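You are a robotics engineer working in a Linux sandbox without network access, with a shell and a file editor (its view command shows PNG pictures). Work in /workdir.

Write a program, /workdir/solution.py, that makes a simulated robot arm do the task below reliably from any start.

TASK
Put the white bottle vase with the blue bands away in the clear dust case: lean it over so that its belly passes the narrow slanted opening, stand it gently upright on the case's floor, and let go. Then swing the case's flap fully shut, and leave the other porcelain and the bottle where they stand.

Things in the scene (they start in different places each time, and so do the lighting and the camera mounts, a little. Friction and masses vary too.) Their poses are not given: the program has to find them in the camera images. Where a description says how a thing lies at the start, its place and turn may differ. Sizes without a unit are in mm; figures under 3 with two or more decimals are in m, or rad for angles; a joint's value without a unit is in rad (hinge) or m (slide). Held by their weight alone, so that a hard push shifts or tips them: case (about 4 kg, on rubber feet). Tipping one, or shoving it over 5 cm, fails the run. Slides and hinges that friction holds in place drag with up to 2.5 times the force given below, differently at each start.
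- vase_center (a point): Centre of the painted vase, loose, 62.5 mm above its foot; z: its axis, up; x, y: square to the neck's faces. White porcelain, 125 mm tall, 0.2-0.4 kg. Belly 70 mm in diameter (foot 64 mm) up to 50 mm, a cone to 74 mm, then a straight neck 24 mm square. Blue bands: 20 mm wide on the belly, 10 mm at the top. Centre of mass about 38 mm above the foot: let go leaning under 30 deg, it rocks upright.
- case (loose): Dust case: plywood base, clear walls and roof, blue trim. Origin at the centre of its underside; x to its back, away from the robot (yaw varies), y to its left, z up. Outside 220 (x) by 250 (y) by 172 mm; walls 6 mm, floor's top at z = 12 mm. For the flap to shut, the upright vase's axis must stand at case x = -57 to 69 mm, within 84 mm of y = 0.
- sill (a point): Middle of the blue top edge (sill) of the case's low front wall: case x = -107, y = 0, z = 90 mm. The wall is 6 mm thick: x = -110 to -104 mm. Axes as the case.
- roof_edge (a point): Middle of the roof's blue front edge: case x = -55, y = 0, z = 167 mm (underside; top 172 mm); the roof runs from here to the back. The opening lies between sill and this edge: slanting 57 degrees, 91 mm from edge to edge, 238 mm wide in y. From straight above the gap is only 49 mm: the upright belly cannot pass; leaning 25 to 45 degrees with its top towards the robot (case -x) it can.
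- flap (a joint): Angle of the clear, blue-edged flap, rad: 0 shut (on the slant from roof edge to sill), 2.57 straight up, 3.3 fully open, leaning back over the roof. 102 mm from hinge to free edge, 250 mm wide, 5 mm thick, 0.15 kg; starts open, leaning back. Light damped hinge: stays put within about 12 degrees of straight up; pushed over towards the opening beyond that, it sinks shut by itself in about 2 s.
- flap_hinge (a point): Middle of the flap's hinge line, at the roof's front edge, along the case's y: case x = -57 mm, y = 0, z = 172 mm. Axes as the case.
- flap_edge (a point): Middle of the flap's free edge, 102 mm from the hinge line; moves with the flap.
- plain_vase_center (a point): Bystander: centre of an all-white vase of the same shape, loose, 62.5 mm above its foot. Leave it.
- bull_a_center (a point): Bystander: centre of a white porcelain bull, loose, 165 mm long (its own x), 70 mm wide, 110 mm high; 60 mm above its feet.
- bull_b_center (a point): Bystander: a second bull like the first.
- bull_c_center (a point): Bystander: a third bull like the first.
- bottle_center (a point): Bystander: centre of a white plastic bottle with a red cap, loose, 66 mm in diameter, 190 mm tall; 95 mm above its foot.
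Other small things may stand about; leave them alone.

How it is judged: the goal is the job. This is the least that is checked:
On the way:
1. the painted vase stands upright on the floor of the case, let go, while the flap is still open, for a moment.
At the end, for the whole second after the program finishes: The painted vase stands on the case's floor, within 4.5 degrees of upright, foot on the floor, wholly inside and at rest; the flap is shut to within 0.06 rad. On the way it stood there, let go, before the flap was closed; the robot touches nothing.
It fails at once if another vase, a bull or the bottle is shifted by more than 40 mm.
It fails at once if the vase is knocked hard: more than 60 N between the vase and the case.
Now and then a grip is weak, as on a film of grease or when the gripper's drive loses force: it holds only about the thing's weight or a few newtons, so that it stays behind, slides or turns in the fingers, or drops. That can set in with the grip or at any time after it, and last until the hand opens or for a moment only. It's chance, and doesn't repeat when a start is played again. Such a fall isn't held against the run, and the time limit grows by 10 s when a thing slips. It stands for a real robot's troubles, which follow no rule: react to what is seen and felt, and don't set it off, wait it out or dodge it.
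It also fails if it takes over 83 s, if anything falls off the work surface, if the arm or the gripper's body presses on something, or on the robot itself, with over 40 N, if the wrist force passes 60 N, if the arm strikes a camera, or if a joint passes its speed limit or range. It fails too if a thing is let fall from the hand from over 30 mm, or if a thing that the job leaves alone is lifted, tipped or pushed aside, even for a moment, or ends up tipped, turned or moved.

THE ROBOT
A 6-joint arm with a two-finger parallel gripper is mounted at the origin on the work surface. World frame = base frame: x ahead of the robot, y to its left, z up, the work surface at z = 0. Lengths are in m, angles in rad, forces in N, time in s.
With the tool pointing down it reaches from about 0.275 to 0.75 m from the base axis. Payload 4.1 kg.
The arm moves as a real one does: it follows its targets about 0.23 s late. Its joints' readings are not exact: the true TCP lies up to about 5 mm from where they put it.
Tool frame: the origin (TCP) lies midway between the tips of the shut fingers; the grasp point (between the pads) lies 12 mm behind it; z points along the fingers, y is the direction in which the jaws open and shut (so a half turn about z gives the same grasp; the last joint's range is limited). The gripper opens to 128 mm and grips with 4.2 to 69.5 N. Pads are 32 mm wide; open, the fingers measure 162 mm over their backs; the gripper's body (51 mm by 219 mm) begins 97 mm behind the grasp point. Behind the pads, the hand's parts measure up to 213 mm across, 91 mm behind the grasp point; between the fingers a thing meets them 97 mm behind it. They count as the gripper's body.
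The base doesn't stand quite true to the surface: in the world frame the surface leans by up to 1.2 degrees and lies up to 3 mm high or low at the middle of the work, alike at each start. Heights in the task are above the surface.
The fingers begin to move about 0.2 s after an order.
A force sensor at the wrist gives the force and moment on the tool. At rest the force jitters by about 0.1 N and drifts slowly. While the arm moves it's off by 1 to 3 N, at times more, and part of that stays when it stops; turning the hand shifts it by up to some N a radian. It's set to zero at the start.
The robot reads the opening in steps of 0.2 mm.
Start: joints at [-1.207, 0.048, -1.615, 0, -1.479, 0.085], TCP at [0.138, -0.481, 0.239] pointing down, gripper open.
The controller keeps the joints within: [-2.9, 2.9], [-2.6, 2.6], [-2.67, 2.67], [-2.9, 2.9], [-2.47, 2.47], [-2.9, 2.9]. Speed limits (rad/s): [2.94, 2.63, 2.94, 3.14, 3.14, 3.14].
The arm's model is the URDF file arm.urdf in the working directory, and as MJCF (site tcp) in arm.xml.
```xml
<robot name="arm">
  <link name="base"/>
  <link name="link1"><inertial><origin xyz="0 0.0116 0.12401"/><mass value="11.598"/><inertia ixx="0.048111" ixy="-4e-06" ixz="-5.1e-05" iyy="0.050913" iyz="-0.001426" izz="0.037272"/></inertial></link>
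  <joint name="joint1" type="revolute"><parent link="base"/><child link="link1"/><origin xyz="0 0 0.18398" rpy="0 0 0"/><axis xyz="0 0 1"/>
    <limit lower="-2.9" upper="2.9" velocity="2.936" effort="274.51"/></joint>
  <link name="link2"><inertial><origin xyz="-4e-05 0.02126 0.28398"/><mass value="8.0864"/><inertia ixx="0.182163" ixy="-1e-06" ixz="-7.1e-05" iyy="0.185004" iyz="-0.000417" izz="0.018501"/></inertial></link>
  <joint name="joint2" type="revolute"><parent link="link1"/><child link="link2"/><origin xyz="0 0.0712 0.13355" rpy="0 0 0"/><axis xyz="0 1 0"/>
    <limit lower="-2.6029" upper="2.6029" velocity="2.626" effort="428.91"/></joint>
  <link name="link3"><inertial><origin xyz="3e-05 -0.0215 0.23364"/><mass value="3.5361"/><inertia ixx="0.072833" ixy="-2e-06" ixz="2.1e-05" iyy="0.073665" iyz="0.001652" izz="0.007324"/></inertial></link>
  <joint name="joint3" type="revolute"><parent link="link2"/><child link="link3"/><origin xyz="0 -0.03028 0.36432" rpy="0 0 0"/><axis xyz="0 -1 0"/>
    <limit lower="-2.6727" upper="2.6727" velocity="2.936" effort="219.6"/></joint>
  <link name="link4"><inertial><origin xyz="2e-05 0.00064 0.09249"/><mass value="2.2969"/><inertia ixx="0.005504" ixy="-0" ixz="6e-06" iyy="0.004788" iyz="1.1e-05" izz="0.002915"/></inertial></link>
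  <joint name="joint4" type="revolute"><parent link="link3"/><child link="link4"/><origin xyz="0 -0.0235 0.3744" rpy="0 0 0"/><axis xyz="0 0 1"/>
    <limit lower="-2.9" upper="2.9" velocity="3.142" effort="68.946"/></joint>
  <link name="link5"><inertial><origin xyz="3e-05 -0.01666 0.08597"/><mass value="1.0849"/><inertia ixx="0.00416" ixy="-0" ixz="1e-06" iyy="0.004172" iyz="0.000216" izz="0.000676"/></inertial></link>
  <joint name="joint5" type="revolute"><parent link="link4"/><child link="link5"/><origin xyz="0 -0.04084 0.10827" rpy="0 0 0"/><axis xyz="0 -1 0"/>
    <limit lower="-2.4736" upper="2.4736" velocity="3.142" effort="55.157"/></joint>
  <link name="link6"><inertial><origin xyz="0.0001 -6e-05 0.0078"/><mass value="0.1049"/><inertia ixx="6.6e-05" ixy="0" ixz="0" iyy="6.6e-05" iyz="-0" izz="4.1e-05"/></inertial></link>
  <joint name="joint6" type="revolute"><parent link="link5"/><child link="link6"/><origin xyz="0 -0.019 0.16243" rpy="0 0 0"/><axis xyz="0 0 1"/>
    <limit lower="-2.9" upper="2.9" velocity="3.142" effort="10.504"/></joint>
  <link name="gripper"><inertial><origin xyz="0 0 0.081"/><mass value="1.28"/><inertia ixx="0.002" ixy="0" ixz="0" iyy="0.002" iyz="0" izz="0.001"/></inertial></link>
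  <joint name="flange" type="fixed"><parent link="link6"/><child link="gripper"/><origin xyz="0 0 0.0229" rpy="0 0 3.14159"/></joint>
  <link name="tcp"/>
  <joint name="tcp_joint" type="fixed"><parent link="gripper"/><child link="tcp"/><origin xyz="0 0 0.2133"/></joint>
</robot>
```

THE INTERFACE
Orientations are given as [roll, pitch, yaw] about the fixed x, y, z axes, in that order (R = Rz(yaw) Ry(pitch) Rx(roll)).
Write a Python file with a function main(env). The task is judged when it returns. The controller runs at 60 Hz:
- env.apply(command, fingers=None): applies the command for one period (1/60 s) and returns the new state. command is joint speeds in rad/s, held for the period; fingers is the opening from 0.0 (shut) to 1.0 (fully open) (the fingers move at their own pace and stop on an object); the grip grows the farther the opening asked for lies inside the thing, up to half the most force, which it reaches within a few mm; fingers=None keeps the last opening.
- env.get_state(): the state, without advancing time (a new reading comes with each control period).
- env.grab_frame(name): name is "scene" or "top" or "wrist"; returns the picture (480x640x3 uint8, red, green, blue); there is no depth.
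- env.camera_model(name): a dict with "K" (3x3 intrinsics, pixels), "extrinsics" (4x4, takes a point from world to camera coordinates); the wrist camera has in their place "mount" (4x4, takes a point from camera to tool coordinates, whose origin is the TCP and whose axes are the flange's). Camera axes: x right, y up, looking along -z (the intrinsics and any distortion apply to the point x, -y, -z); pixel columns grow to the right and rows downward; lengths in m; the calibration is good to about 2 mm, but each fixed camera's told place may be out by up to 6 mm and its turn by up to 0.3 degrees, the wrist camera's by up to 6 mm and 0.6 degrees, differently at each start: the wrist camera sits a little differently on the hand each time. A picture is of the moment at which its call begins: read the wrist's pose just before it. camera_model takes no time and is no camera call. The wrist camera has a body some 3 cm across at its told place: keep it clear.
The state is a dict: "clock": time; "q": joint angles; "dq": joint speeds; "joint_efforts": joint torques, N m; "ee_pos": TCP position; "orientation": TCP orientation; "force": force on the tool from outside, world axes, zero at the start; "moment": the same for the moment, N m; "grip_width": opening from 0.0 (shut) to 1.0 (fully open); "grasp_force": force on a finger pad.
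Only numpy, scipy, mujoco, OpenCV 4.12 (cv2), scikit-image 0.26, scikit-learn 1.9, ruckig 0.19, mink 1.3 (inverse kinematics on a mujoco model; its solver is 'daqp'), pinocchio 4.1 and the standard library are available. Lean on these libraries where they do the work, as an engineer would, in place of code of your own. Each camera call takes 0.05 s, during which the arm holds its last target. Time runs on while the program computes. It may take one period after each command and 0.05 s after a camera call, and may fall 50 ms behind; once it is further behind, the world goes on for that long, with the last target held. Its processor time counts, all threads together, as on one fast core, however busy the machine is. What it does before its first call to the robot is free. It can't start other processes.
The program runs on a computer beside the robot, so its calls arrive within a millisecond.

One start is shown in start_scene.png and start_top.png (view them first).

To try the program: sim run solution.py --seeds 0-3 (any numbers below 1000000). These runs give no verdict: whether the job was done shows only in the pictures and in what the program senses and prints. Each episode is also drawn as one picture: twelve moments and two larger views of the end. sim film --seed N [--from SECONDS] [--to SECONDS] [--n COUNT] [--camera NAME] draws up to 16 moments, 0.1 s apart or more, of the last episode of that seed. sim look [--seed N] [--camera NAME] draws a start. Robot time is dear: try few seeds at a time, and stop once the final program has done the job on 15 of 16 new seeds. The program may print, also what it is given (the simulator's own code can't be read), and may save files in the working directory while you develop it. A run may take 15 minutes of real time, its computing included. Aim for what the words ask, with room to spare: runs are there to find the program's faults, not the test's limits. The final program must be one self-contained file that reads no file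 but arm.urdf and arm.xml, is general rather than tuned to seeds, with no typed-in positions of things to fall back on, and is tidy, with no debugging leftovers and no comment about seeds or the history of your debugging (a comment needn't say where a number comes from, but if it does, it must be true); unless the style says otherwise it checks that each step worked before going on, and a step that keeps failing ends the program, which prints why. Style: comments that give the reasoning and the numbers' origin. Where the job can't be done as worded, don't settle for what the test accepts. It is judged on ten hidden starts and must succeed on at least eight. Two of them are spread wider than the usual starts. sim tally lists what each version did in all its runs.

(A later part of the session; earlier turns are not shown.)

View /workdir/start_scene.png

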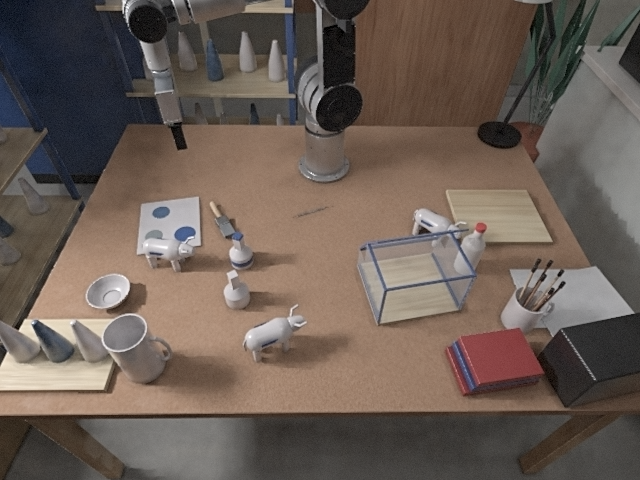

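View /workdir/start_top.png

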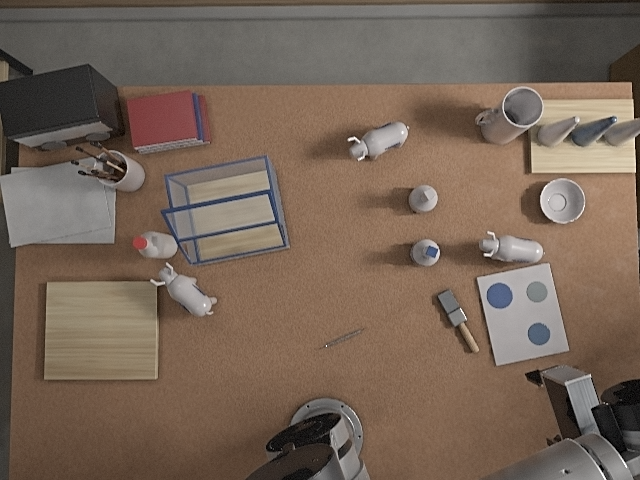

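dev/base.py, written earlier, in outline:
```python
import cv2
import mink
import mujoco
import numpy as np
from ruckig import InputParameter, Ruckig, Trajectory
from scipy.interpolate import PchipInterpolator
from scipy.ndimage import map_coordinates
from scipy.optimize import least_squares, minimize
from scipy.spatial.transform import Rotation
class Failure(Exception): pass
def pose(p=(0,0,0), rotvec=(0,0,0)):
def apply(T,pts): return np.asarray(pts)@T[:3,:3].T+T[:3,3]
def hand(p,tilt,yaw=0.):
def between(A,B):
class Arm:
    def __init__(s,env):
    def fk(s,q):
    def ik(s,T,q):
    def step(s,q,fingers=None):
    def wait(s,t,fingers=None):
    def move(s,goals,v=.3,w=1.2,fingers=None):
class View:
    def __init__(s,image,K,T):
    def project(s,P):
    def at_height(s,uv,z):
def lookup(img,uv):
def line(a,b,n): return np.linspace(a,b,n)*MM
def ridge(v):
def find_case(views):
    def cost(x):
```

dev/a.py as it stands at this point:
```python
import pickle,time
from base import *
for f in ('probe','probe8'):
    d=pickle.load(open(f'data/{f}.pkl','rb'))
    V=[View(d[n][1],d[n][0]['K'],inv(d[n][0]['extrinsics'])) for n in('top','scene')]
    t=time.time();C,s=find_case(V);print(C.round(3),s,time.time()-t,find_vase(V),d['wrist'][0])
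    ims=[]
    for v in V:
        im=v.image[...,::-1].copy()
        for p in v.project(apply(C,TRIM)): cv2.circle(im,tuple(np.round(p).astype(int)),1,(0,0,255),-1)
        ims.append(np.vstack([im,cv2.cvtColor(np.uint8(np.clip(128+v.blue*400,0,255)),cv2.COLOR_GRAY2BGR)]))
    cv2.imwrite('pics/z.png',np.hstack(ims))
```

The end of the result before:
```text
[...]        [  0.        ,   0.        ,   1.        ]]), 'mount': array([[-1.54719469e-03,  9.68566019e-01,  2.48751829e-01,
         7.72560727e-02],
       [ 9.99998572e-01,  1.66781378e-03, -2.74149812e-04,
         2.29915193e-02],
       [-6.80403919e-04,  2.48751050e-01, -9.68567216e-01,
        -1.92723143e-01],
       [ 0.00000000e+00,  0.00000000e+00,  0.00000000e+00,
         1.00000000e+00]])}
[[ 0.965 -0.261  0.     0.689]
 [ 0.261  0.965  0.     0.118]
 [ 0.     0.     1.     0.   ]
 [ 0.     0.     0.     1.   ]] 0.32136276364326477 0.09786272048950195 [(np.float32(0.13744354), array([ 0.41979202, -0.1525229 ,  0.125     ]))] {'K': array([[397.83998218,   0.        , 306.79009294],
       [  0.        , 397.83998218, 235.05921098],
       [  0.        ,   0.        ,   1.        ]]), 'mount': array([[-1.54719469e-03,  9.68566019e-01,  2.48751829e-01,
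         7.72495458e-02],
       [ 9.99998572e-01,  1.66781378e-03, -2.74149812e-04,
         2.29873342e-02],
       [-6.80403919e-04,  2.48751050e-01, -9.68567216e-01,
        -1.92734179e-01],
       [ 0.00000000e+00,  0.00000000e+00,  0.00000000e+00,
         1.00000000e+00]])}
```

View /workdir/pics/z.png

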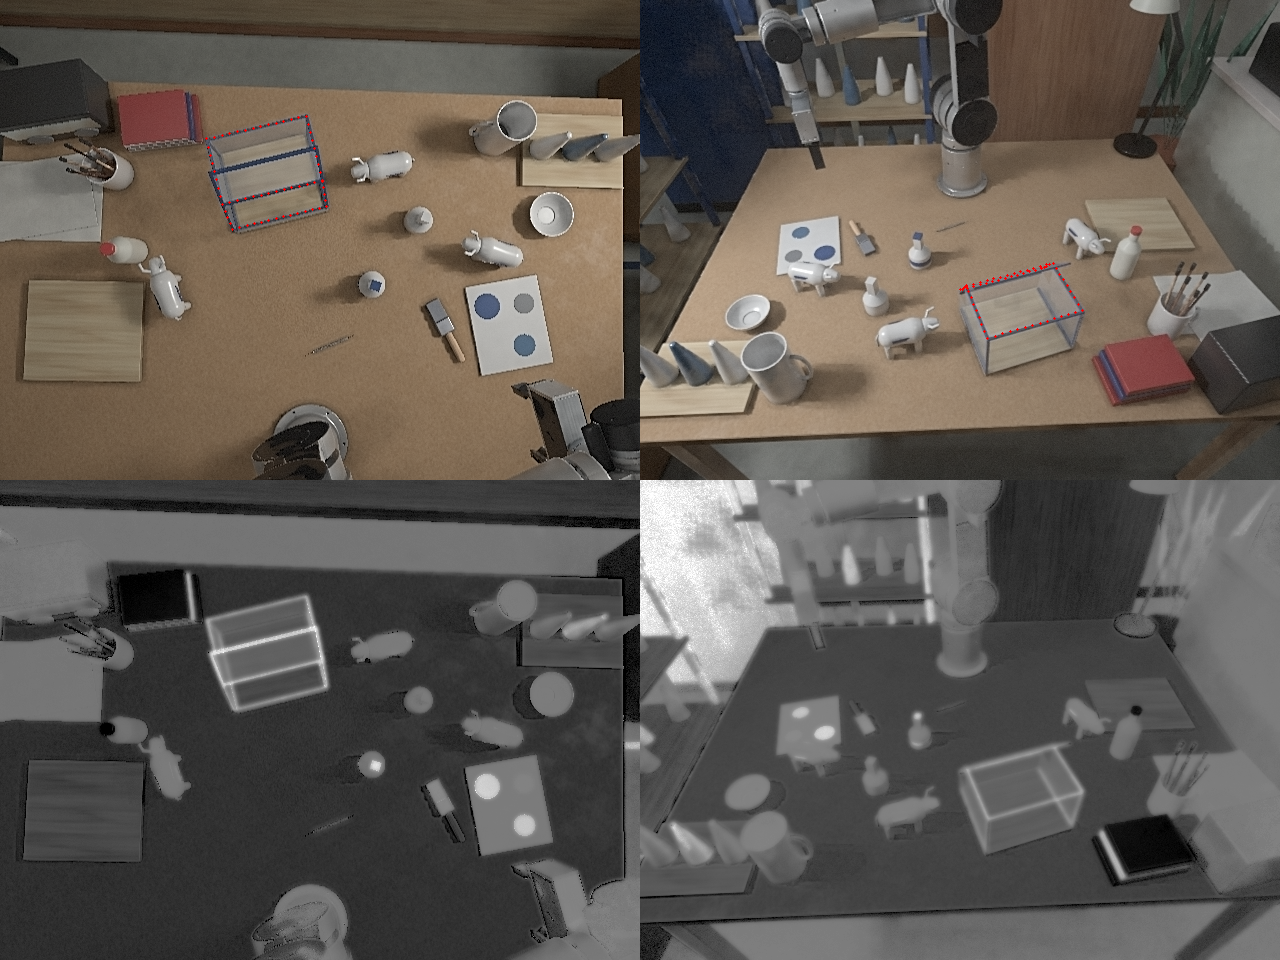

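```bash
cd /workdir; cat > dev/col.py <<'E'
import pickle,glob
def main(env):
    a=Arm(env);D={}
    def snap(k,names=('wrist',)):
        a.wait(.5)
        for n in names:
            st=env.get_state();m=env.camera_model(n);D[k,n]=(m,env.grab_frame(n),st)
    V=[]
    for n in('top','scene'):
        m=env.camera_model(n);V.append(View(env.grab_frame(n),m['K'],inv(m['extrinsics'])))
    snap('start',('top','scene','wrist'))
    C,s=find_case(V);p=max(find_vase(V),key=lambda c:c[0])[1];D['C']=C;D['p']=p
    T=a.fk(a.q);T[2,3]=.3
    az=np.arctan2(p[1],p[0])
    a.move([T,hand((p[0],p[1],.3),15*DEG,az)]);snap('v0')
    a.move([hand((p[0],p[1],.17),20*DEG,az)]);snap('v1')
    a.wait(1,.45);snap('v2')
    a.move([hand((p[0],p[1],.3),20*DEG,az),C@hand((-.17,0,.3),25*DEG)],fingers=1.);snap('c0')
    a.move([C@hand((-.17,0,.22),35*DEG)]);snap('c1')
    a.move([C@hand((-.15,0,.15),30*DEG)]);snap('c2',('wrist','scene','top'))
    a.wait(1.5,0.);snap('c3')
    a.move([C@hand((-.17,0,.25),0*DEG,80*DEG)],fingers=.4);snap('c4',('wrist','scene','top'))
    D['log']=a.log
    pickle.dump(D,open(f'/workdir/data/c_{len(glob.glob("/workdir/data/c_*"))}.pkl','wb'))
E
cat dev/base.py dev/col.py > dev/run.py; sim run dev/run.py --seeds 0; python -c "
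import pickle,cv2,numpy as np
D=pickle.load(open('data/c_0.pkl','rb'))
I=[D[k,'wrist'][1][...,::-1] for k in ('v0','v1','v2','c0','c1','c2','c3','c4')]+[D['c4','scene'][1][...,::-1]]
cv2.imwrite('pics/z.png',np.vstack([np.hstack(I[i:i+3]) for i in (0,3,6)]))
L=D['log']
for q,s in L[::15]: print(round(s['clock'],2),(1e3*(s['q']-q)).round(1),s['force'].round(1),s['moment'].round(2),round(s['grip_width'],3))
"
```

View /workdir/pics/z.png

```text
seed 0: ran (18.47 s)
  peaks (forces smoothed over 0.04 s; joint_speed as a share of its limit): {'wrist_N': 3.09, 'joint_speed': 0.38}
seed 0 drawn, picture: /workdir/pics/film_10_0.png
1 run
0.12 [ 0. -0. -0. -0. -0.  0.] [ 0.  0. -0.] [-0. -0.  0.] 1.0
0.37 [ 0. -0.  0.  0. -0.  0.] [-0.  -0.1 -0. ] [0.01 0.   0.  ] 1.0
0.77 [ 0.  0.  0. -0.  0.  0.] [-0.1 -0.1 -0. ] [0.01 0.   0.  ] 1.0
1.02 [  0.    2.9 -23.9   0.   26.6   0. ] [ 0.5 -0.  -0.5] [-0.01 -0.01 -0.  ] 1.0
1.27 [-12.2  11.7 -73.7  -1.4  77.6   0.9] [-0.7  0.4 -1.2] [ 0.01 -0.    0.01] 1.0
1.52 [-118.8   80.7   74.2  -10.2  -22.9    2.2] [0.3 0.1 0.5] [-0.13  0.07 -0.  ] 1.0
1.77 [-136.7   57.3   58.3   -4.3  -40.9   -6.6] [-1.1  3.1 -1.3] [ 0.07  0.07 -0.  ] 1.0
2.02 [-141.7   29.4   35.5    3.1  -45.7  -10.9] [-0.2 -0.4  0.1] [0.1  0.13 0.01] 1.0
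2.27 [-138.7    0.5   12.    11.4  -50.2   -8.3] [-0.7  1.3  1.1] [0.12 0.19 0.01] 1.0
2.52 [-122.7  -26.2   -9.4   15.2  -51.     0.6] [-2.2 -0.8 -0.9] [0.15 0.22 0.01] 1.0
2.77 [-58.9 -23.7 -12.4   9.7 -28.7   5.5] [ 1.5  2.6 -2.1] [0.2  0.25 0.02] 1.0
3.02 [-8.2 -4.5 -1.6  2.  -5.4  1.3] [-0.9 -1.1  0.5] [0.19 0.27 0.01] 1.0
3.27 [-2.7 -2.  -0.6  0.2 -0.8  0.2] [-0.7 -0.3 -0. ] [0.15 0.32 0.  ] 1.0
3.57 [-0.7 -0.4  1.2  0.  -1.3 -0. ] [-1.1 -0.3 -0.3] [0.16 0.32 0.01] 1.0
3.82 [ -1.4  15.3  63.5   2.  -59.5  -3.4] [ 0.2 -0.3  0.4] [ 0.13  0.29 -0.  ] 1.0
4.07 [  -3.1   20.2  133.9    6.3 -144.    -9.2] [-0.6 -1.1  2.4] [0.16 0.32 0.01] 1.0
4.32 [  -2.2    0.8   83.5    6.2 -108.6   -8.6] [-0.6 -0.2 -0.7] [0.2  0.41 0.01] 1.0
4.57 [ -0.3  -1.7   9.8   1.4 -21.9  -2.2] [-0.5  0.3 -1.8] [ 0.23  0.45 -0.  ] 1.0
4.82 [-0.1 -0.9  3.7  0.  -2.1 -0.3] [-0.7 -0.2 -0.4] [0.2 0.4 0. ] 1.0
5.12 [-0.  -0.4  0.5 -0.1 -0.1 -0. ] [-1.1 -0.2 -0.4] [ 0.2   0.41 -0.  ] 1.0
5.37 [-0.  -0.4  0.3 -0.1  0.  -0. ] [-0.8 -0.2 -0.2] [ 0.2   0.42 -0.  ] 0.874
5.62 [-0.  -0.4  0.  -0.1  0.  -0. ] [-0.9 -0.2 -0.2] [ 0.2   0.41 -0.  ] 0.486
5.87 [-0.  -0.4  0.  -0.1  0.  -0. ] [-0.8 -0.2 -0.2] [ 0.2   0.41 -0.01] 0.45
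6.12 [-0.  -0.4  0.  -0.1  0.   0.1] [-0.9 -0.2 -0.3] [ 0.19  0.41 -0.  ] 0.45
6.37 [ 0.  -0.3  0.  -0.1  0.   0.1] [-0.9 -0.2 -0.3] [ 0.2   0.41 -0.  ] 0.45
6.67 [ 0.  -0.1 -0.3 -0.1  0.5  0.1] [-0.8 -0.2 -0.3] [ 0.19  0.42 -0.  ] 0.45
6.92 [ -0.   15.4 -30.3  -1.5  43.3   2.6] [-1.5  0.  -0.4] [0.22 0.44 0.01] 0.578
7.17 [ -0.   25.9 -95.2  -4.1 117.1   5.9] [-0.6  1.8  1.3] [0.21 0.43 0.  ] 0.964
7.42 [-63.   48.3 -29.2  12.   74.2 -39.4] [-2.9  0.3  0.9] [ 0.16  0.47 -0.03] 1.0
7.67 [-153.8   82.3   72.7   39.4   10.2 -107.4] [-2.5 -0.5 -1.4] [ 0.15  0.42 -0.02] 1.0
7.92 [-176.1   50.4   51.8   51.7    5.1 -132.8] [-1.5  2.9  1.8] [ 0.18  0.47 -0.01] 1.0
8.17 [-183.7   14.1   26.8   57.1    4.4 -142.5] [-3.  -0.4  0.4] [0.15 0.5  0.01] 1.0
8.42 [-170.5  -23.5    0.3   54.     1.6 -133.1] [-1.8 -0.8  0.7] [ 0.14  0.53 -0.01] 1.0
8.67 [-88.4 -28.7 -10.   29.2  -0.6 -71.1] [-0.7 -1.1 -2. ] [0.18 0.57 0.03] 1.0
8.92 [-13.   -5.7  -0.4   5.6  -0.7 -13.3] [-1.4  0.4  0.3] [0.17 0.57 0.02] 1.0
9.17 [-3.5 -2.3  0.1  0.5 -0.7 -1.4] [-1.  -0.6 -0.4] [ 0.1   0.57 -0.02] 1.0
9.47 [-1.3 -0.4  1.   0.5 -0.9 -0.6] [-0.9 -0.6 -0.4] [ 0.1   0.58 -0.01] 1.0
9.72 [-25.1  31.9  78.4  43.2 -58.2 -51.2] [-1.4 -0.7 -0.2] [0.1  0.54 0.  ] 1.0
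9.97 [ -54.5   53.3  162.   115.3 -120.  -138.6] [-3.1  0.9 -1.2] [0.12 0.59 0.  ] 1.0
10.22 [-20.8  12.5  58.3  56.9 -49.4 -69.4] [-2.6  0.6 -1.3] [ 0.14  0.78 -0.02] 1.0
10.47 [-1.7  0.3  5.   7.1 -5.9 -8.8] [-0.4  0.2 -0.9] [ 0.15  0.77 -0.  ] 1.0
10.72 [-1.   0.3  3.3  0.6 -0.5 -0.8] [-0.8 -0.6  0.3] [ 0.14  0.74 -0.01] 1.0
11.02 [ 6.9 -9.6  0.2 -4.6 -9.4  4.3] [-0.8 -0.4 -0.5] [ 0.13  0.77 -0.01] 1.0
11.27 [ 47.8 -76.9  -6.2 -30.7 -61.2  29.4] [-1.8 -0.3  1.1] [0.14 0.73 0.  ] 1.0
11.52 [ 34.5 -62.2 -10.8 -24.2 -48.5  25.4] [-1.1 -1.  -2.2] [ 0.14  0.7  -0.  ] 1.0
11.77 [ 3.7 -3.  -2.  -4.1 -7.8  4.3] [-1.  -1.  -0.9] [ 0.13  0.69 -0.02] 1.0
12.02 [ 1.4 -4.4 -0.2 -0.6 -0.7  0.4] [-0.8 -0.6 -0.6] [ 0.13  0.66 -0.02] 1.0
12.42 [ 0.2 -0.8 -0.1 -0.1  0.   0. ] [-1.3  0.  -0.5] [ 0.13  0.68 -0.01] 1.0
12.67 [ 0.  -0.5  0.  -0.1  0.   0. ] [-1.  -0.3 -0.4] [ 0.13  0.66 -0.  ] 0.794
12.92 [ 0.  -0.5  0.  -0.1  0.   0. ] [-0.9 -0.2 -0.4] [ 0.13  0.67 -0.01] 0.385
13.17 [-0.  -0.3  0.  -0.1  0.   0. ] [-0.9 -0.1 -0.2] [ 0.13  0.67 -0.  ] 0.02
13.42 [ 0.  -0.3  0.  -0.1  0.   0. ] [-0.9 -0.2 -0.3] [ 0.13  0.66 -0.01] 0.004
13.67 [ 0.  -0.3  0.  -0.1  0.   0. ] [-0.8 -0.2 -0.4] [ 0.14  0.67 -0.01] 0.004
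13.92 [ 0.  -0.3  0.  -0.1  0.   0. ] [-1.  -0.2 -0.4] [ 0.11  0.66 -0.  ] 0.004
14.17 [-0.  -0.3  0.  -0.1  0.   0. ] [-0.9 -0.1 -0.3] [ 0.13  0.67 -0.  ] 0.004
14.47 [ 0.8 -0.  -0.7 -2.1  0.4  4.8] [-0.9 -0.2 -0.3] [ 0.13  0.65 -0.01] 0.004
14.72 [ 18.3   6.2 -16.7 -43.8  10.7 102.4] [-1.  -0.5 -0.7] [0.15 0.67 0.  ] 0.209
14.97 [ 42.9   2.5 -46.5 -97.4  34.  232.6] [-1.6 -0.2 -0.1] [ 0.1   0.65 -0.  ] 0.399
15.22 [  49.2  -16.9  -66.3 -103.1   58.   264.6] [-0.7 -0.4 -1. ] [ 0.04  0.6  -0.  ] 0.401
15.47 [ 47.6 -39.  -85.3 -89.8  82.9 268.1] [-1.3 -0.7 -0.6] [-0.01  0.54 -0.  ] 0.401
15.72 [  39.5  -63.2 -108.   -67.3  110.3  268.4] [-0.6 -0.9  0.7] [-0.06  0.45  0.01] 0.401
15.97 [  22.2  -88.6 -133.   -37.1  137.8  268.4] [-1.2 -0.3 -1.4] [-0.1   0.34  0.  ] 0.401
16.22 [  -0.6  -86.7 -122.3   -5.2  127.6  218.3] [-0.7 -2.3 -0.7] [-0.07  0.18  0.02] 0.401
16.47 [ -5.3 -27.3 -39.3   3.4  46.9  76.5] [-1.5 -1.5  0.6] [-0.06  0.05  0.02] 0.401
16.72 [-1.7 -2.1 -4.   1.4  6.3  9.2] [-1.1 -0.8 -0.2] [-0.05  0.03  0.03] 0.401
16.97 [-0.3 -2.6 -1.9  0.3  0.8  0.8] [-1.1 -2.  -0.1] [-0.04  0.04  0.02] 0.401
```

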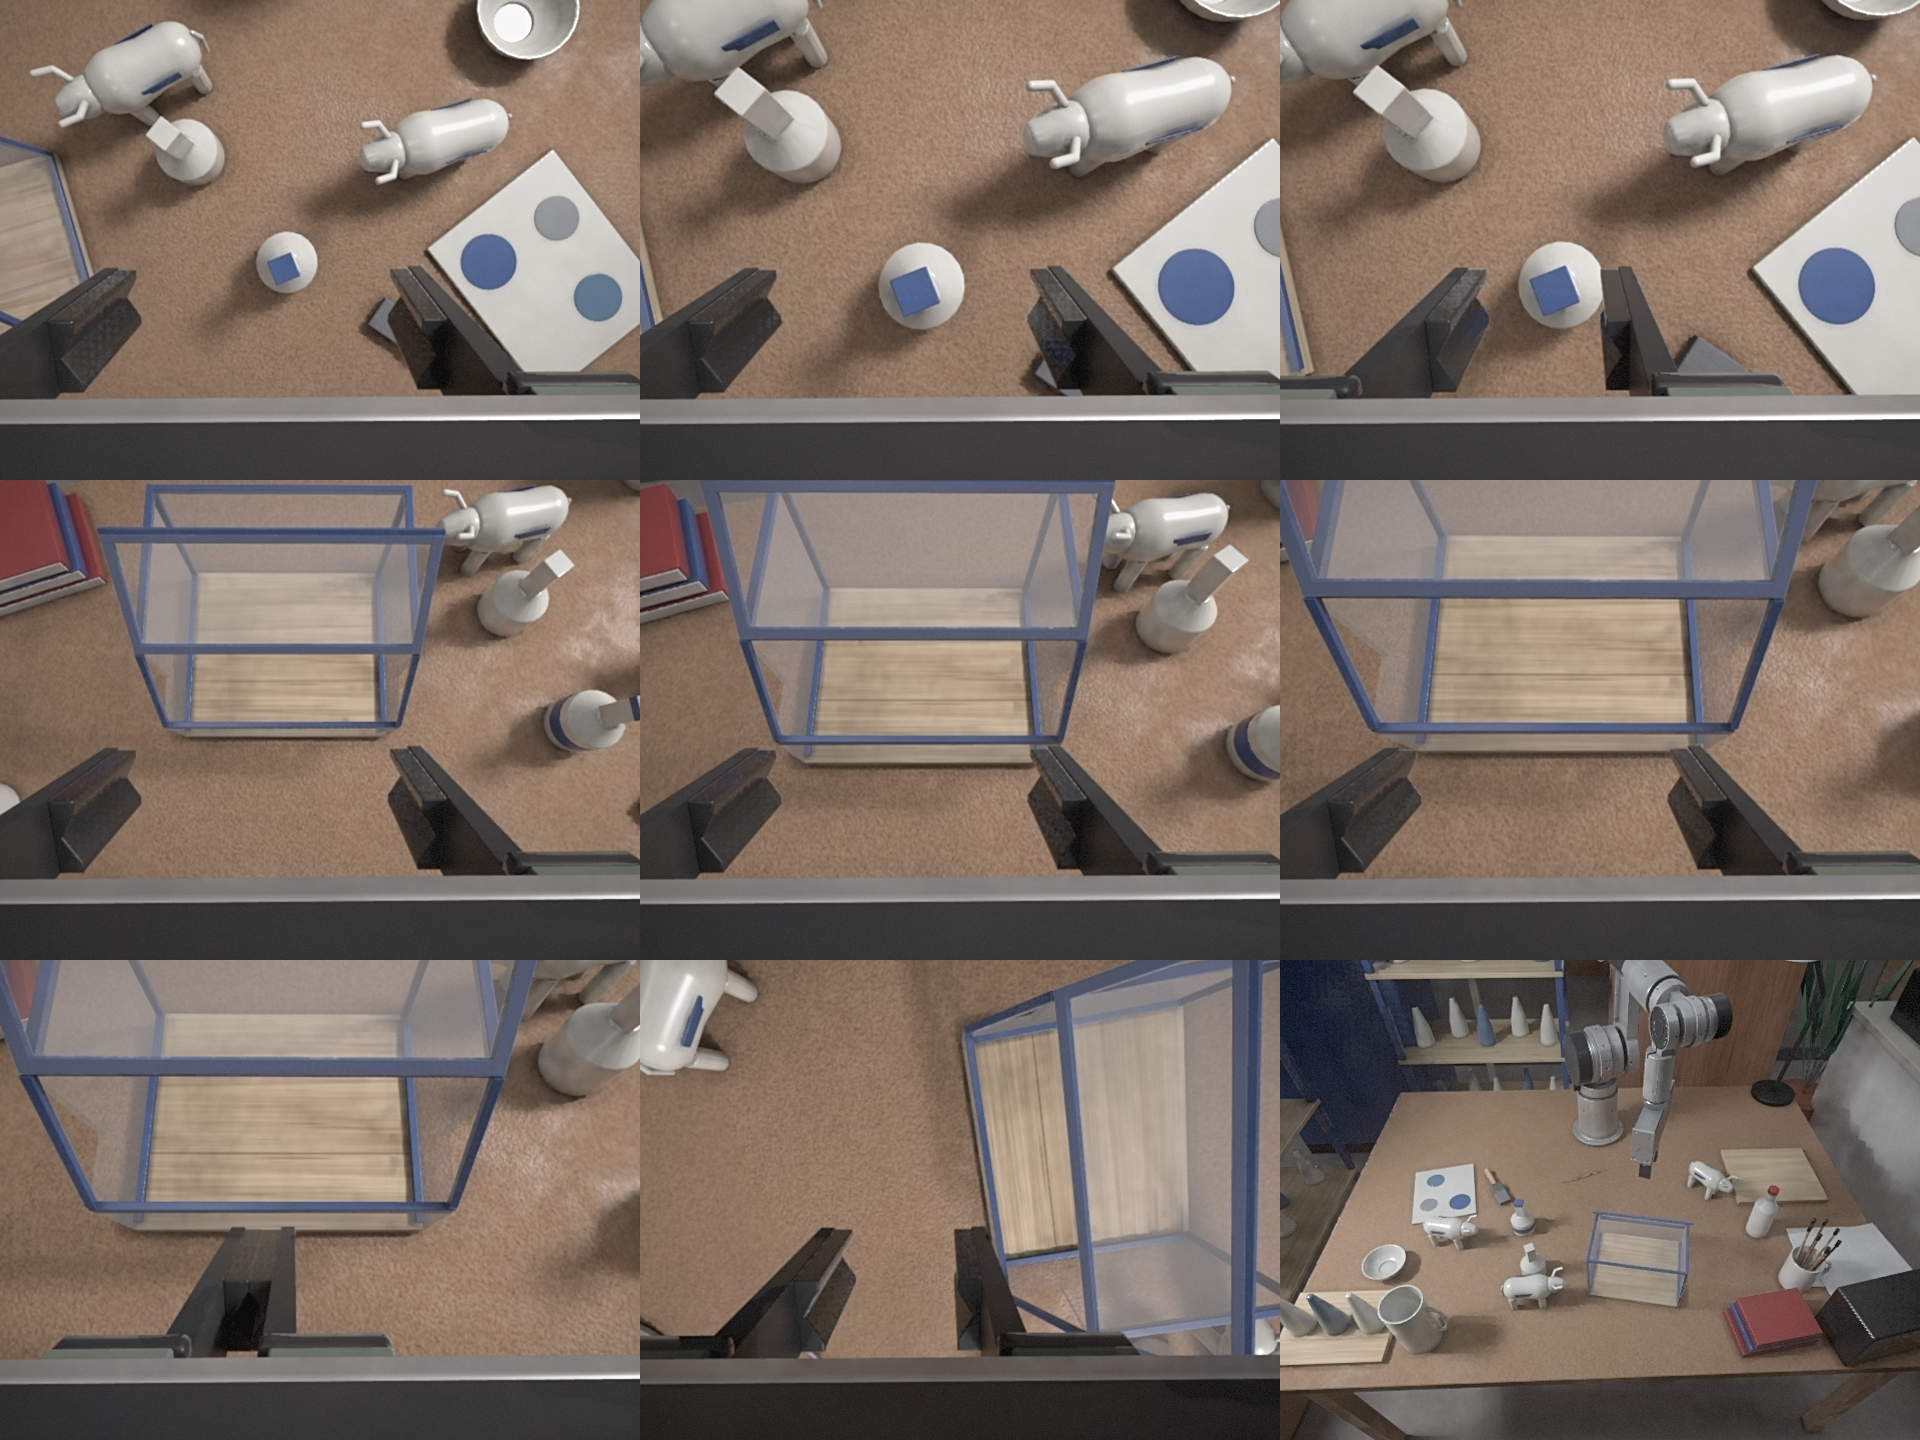

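```bash
cd /workdir; cat > dev/a.py <<'E'
import pickle,time
from base import *
D=pickle.load(open('data/c_0.pkl','rb'));a=Arm(None)
def view(k):
    m,im,st=D[k,'wrist'];return View(im,m['K'],a.fk(st['q'])@m['mount']),a.fk(st['q'])
def up(im,x0,y0,x1,y1,s): return cv2.resize(im[y0:y1,x0:x1,::-1],None,fx=s,fy=s,interpolation=cv2.INTER_CUBIC)
g=lambda im:np.uint8(255*(im/255)**.6)
out=[]
for k,w in (('c0',64),('c3',0)):
    v,H=view(k);x0,y0,s=(20,240,3)
    im=g(up(v.image,x0,y0,620,420,s))
    for P in [(x,y,z) for x in(-16,16) for y in(-w,w) for z in(0,-24,-40,-60)]:
        p=(v.project(apply(H,np.array(P)*MM))-(x0,y0)+.5)*s-.5;cv2.circle(im,tuple(np.round(p).astype(int)),2,(0,0,255),-1)
    out.append(im)
v,H=view('c2');x0,y0,s=(20,80,3);im=up(v.image,x0,y0,620,290,s)
for p in v.project(apply(D['C'],TRIM)): cv2.circle(im,tuple(np.round((p-(x0,y0)+.5)*s-.5).astype(int)),2,(0,0,255),-1)
out.append(im)
cv2.imwrite('pics/z.png',np.vstack(out))
gr=v.image.astype(float).mean(2)
for x in range(10,640,50):
    c=gr[405:440,x-4:x+5].mean(1);d=-np.diff(c);i=d.argmax();print(x,round(405.5+(d[i-2:i+3]@np.arange(i-2,i+3))/d[i-2:i+3].sum(),2),end='; ')
print()
for x in range(50,500,40):
    c=v.blue[108:128,x-4:x+5].mean(1);d=-np.diff(c);i=d.argmax();print(x,round(108.5+(d[i-2:i+3]@np.arange(i-2,i+3))/d[i-2:i+3].sum(),2),end='; ')
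st=D['c2','wrist'][2];print(st['ee_pos'],H[:3,3])
E
python dev/a.py
```

View /workdir/pics/z.png

View /workdir/pics/film_10_0.png

```text
10 423.77; 60 423.29; 110 422.89; 160 422.52; 210 422.08; 260 421.54; 310 421.13; 360 420.65; 410 420.17; 460 419.9; 510 419.42; 560 418.96; 610 418.62; 
50 116.28; 90 116.34; 130 116.71; 170 116.59; 210 116.47; 250 117.05; 290 117.18; 330 117.24; 370 117.14; 410 118.18; 450 118.26; 490 119.96; [0.50191423 0.12286583 0.1518227 ] [0.50191423 0.12286583 0.1518227 ]
```

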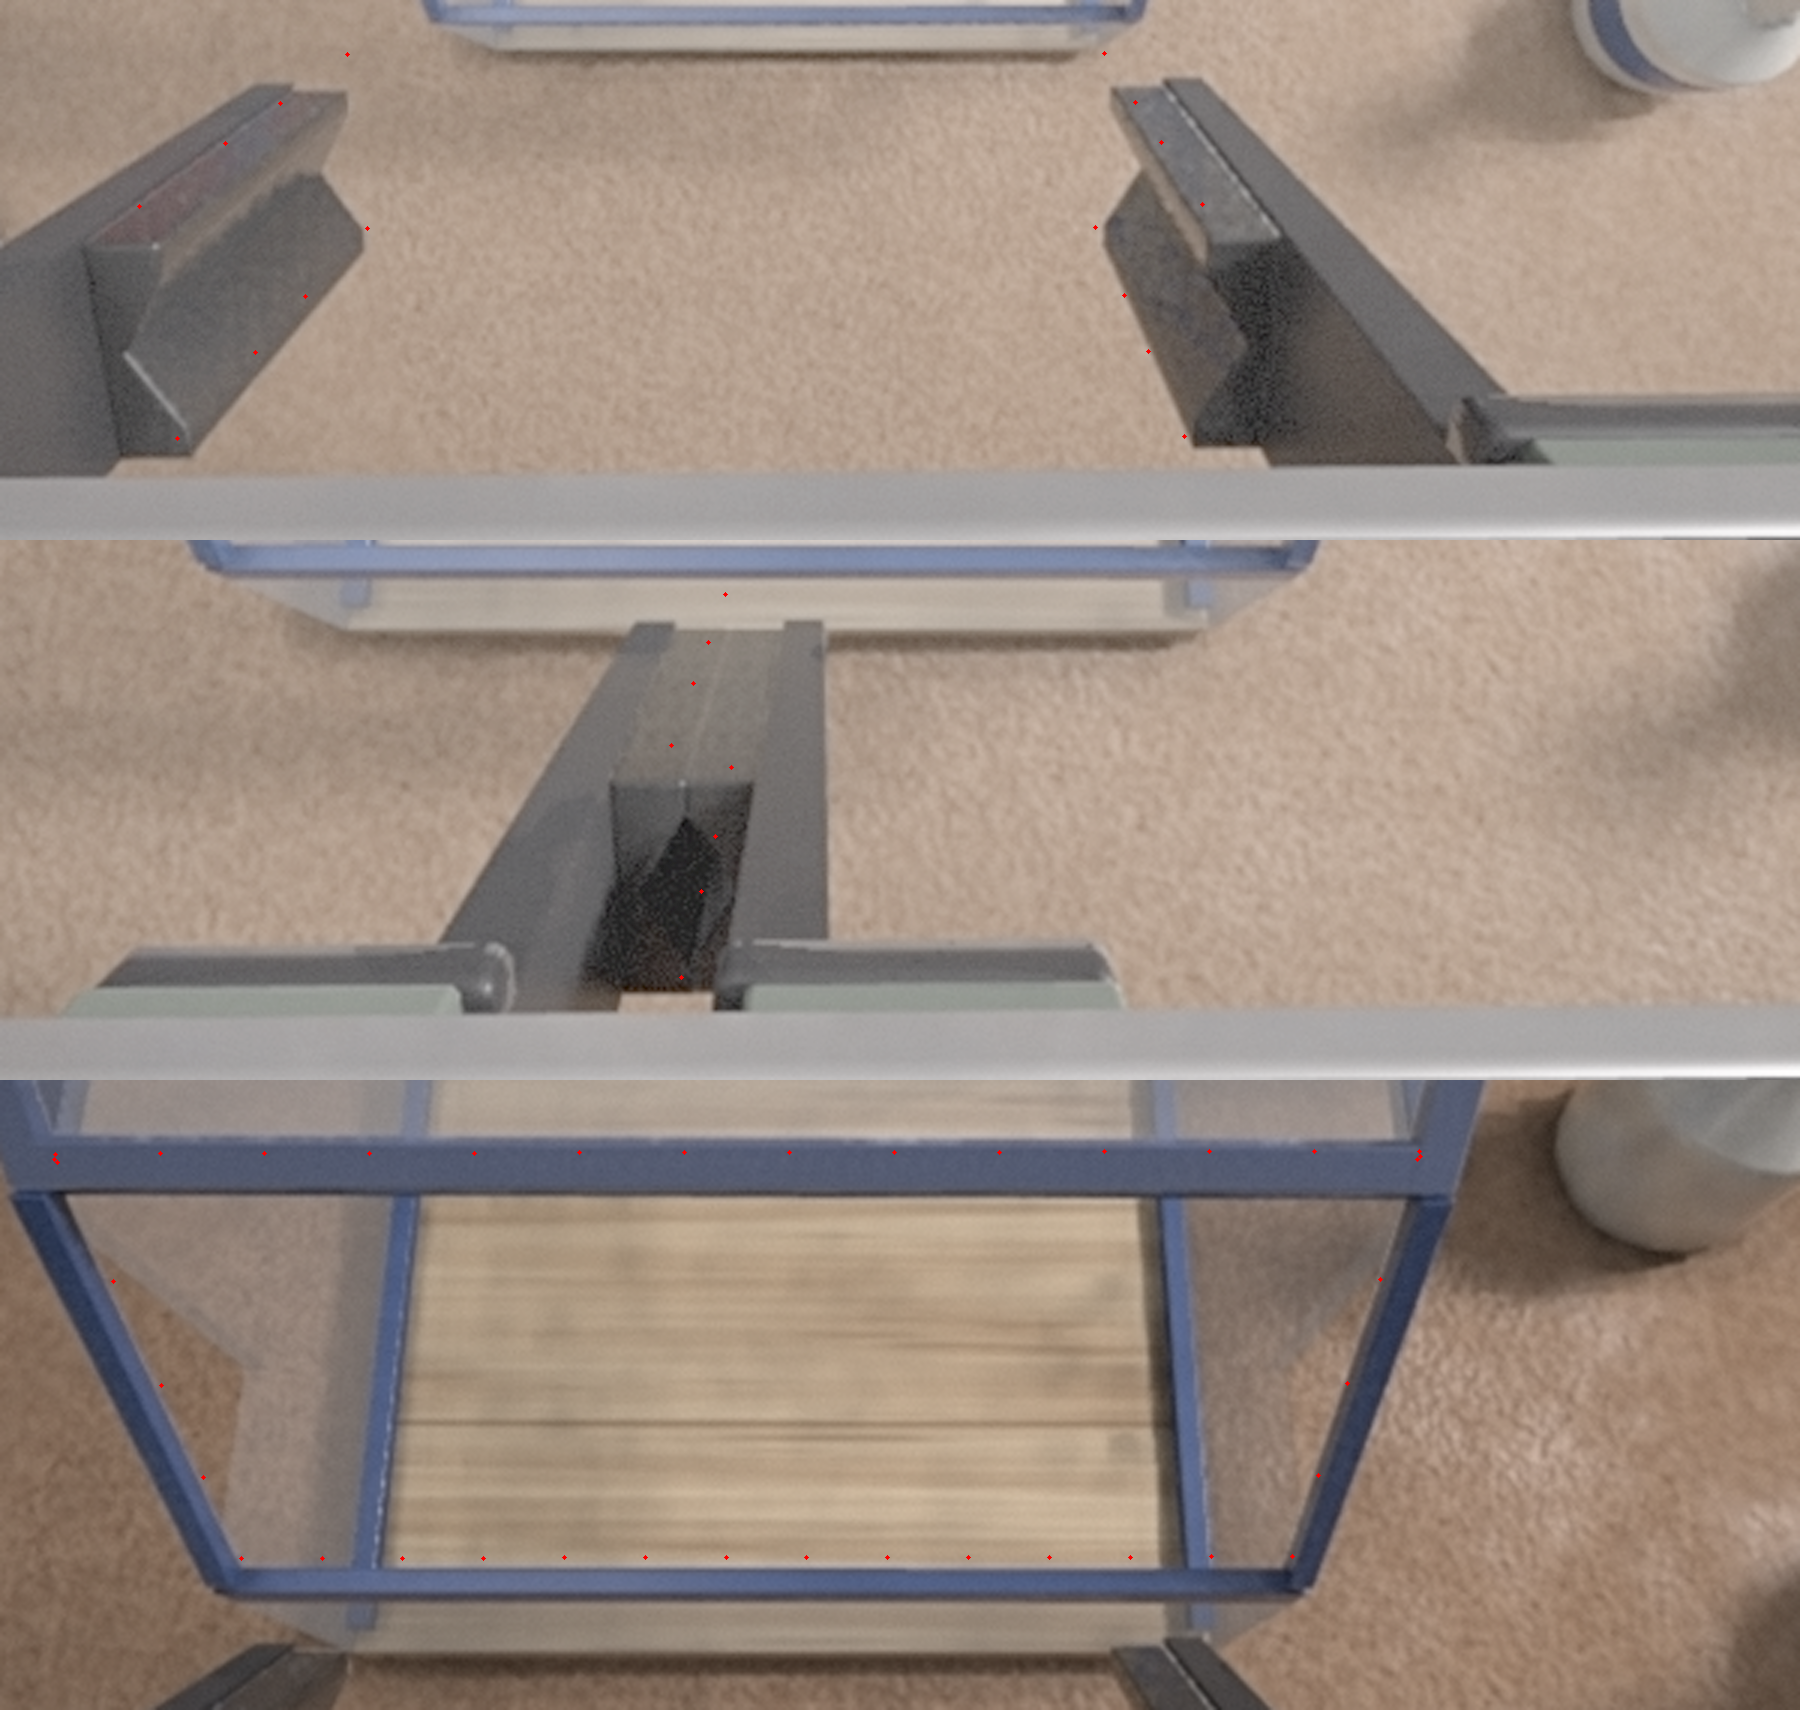

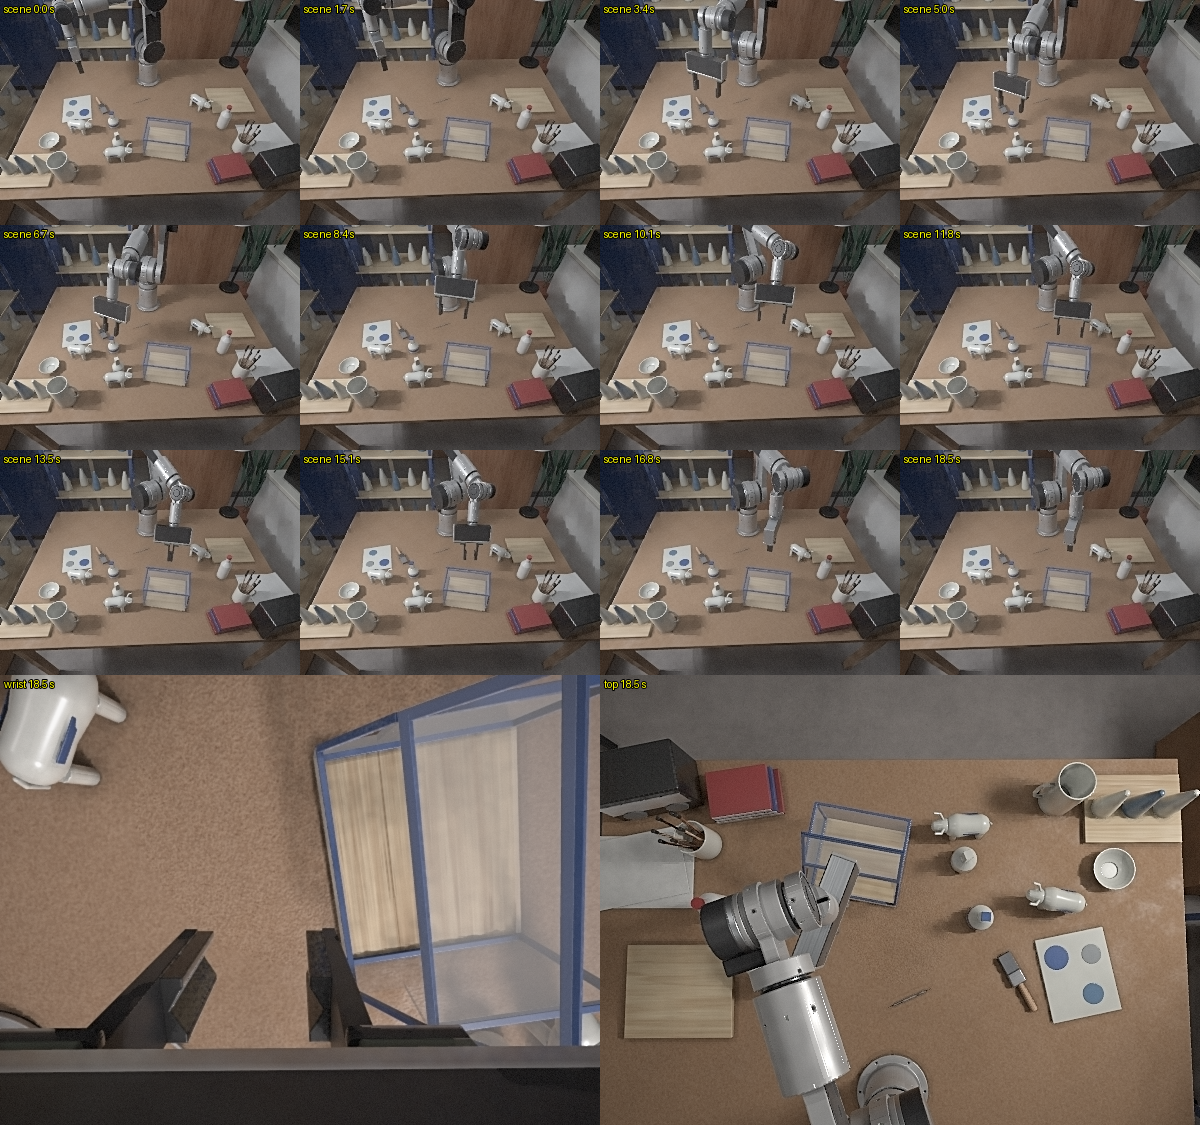

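```bash
cd /workdir; cat > dev/a.py <<'E'
import pickle,time
from base import *
D=pickle.load(open('data/c_0.pkl','rb'));a=Arm(None)
m=D['c0','wrist'][0]
def pts(d):
    wf,wp,L,zf,t,b=d
    return np.array([(wf,-b,zf),(wf,-64-t,zf),(wp,-64,0),(-wp,-64,0),(wp,-64,-L),(wp,-64-t,-L),(-wp,-64,-L),
     (wp,64,0),(wf,64+t,zf),(wf,b,zf),(-wp,64,0),(wp,64,-L),(wp,64+t,-L),(-wp,64,-L),
     (wf,-b+63.75,zf),(wf,-t-.25,zf),(wf,t+.25,zf),(wf,b-63.75,zf),(wp,0,-L)])*MM
uv=(np.array([(260,86),(294,85),(347,93),(364,247),(157,247),(87,249),(190,455),(1112,88),(1164,79),(1200,79),(1104,240),(1212,243),(1281,238),(1196,446),(636,83),(674,83),(785,82),(823,82),(683,244)])+.5)/3-.5+(20,240)
def res(x):
    v=View(np.zeros((1,1,3)),m['K'],m['mount']@pose(x[:3]*MM,x[3:6]*DEG));return np.r_[(v.project(pts(x[6:]))-uv).ravel(),x[3:6]*.5]
f=least_squares(res,[0]*6+[16,15,55,0,9,81]);print(f.x.round(2),f.fun.round(1))
M=m['mount']@pose(f.x[:3]*MM,f.x[3:6]*DEG);print(M[:3,3]-m['mount'][:3,3]);np.save('data/M0.npy',M)
def up(im,x0,y0,x1,y1,s): return cv2.resize(im[y0:y1,x0:x1,::-1],None,fx=s,fy=s,interpolation=cv2.INTER_CUBIC)
cv2.imwrite('pics/z.png',np.vstack([np.hstack([up(D['c2','wrist'][1],0,60,220,280,4),up(D['c4','wrist'][1],300,0,520,220,4)]),np.hstack([up(D['c1','wrist'][1],420,0,640,220,4),up(D['v1','wrist'][1],225,230,335,340,8)])]))
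E
python dev/a.py
```

View /workdir/pics/z.png

```text
[-2.420e+00  4.280e+00 -2.210e+00 -5.000e-02 -4.000e-01 -2.600e-01
  1.533e+01  1.427e+01  5.659e+01  5.700e-01  8.780e+00  7.912e+01] [-0.9 -0.2  0.5  0.1  0.1 -0.3  0.6  0.3 -0.1  0.5 -1.   0.1  0.2 -0.5
 -0.1 -0.4 -0.2  0.2  0.3  0.1 -0.   0.8 -0.7 -0.8  0.2  0.7 -0.5 -0.5
  1.  -0.   0.9 -0.1 -0.2  0.  -0.3 -0.1  0.7  0.2 -0.  -0.2 -0.1]
[ 0.00359509 -0.00240902  0.00320729]
```

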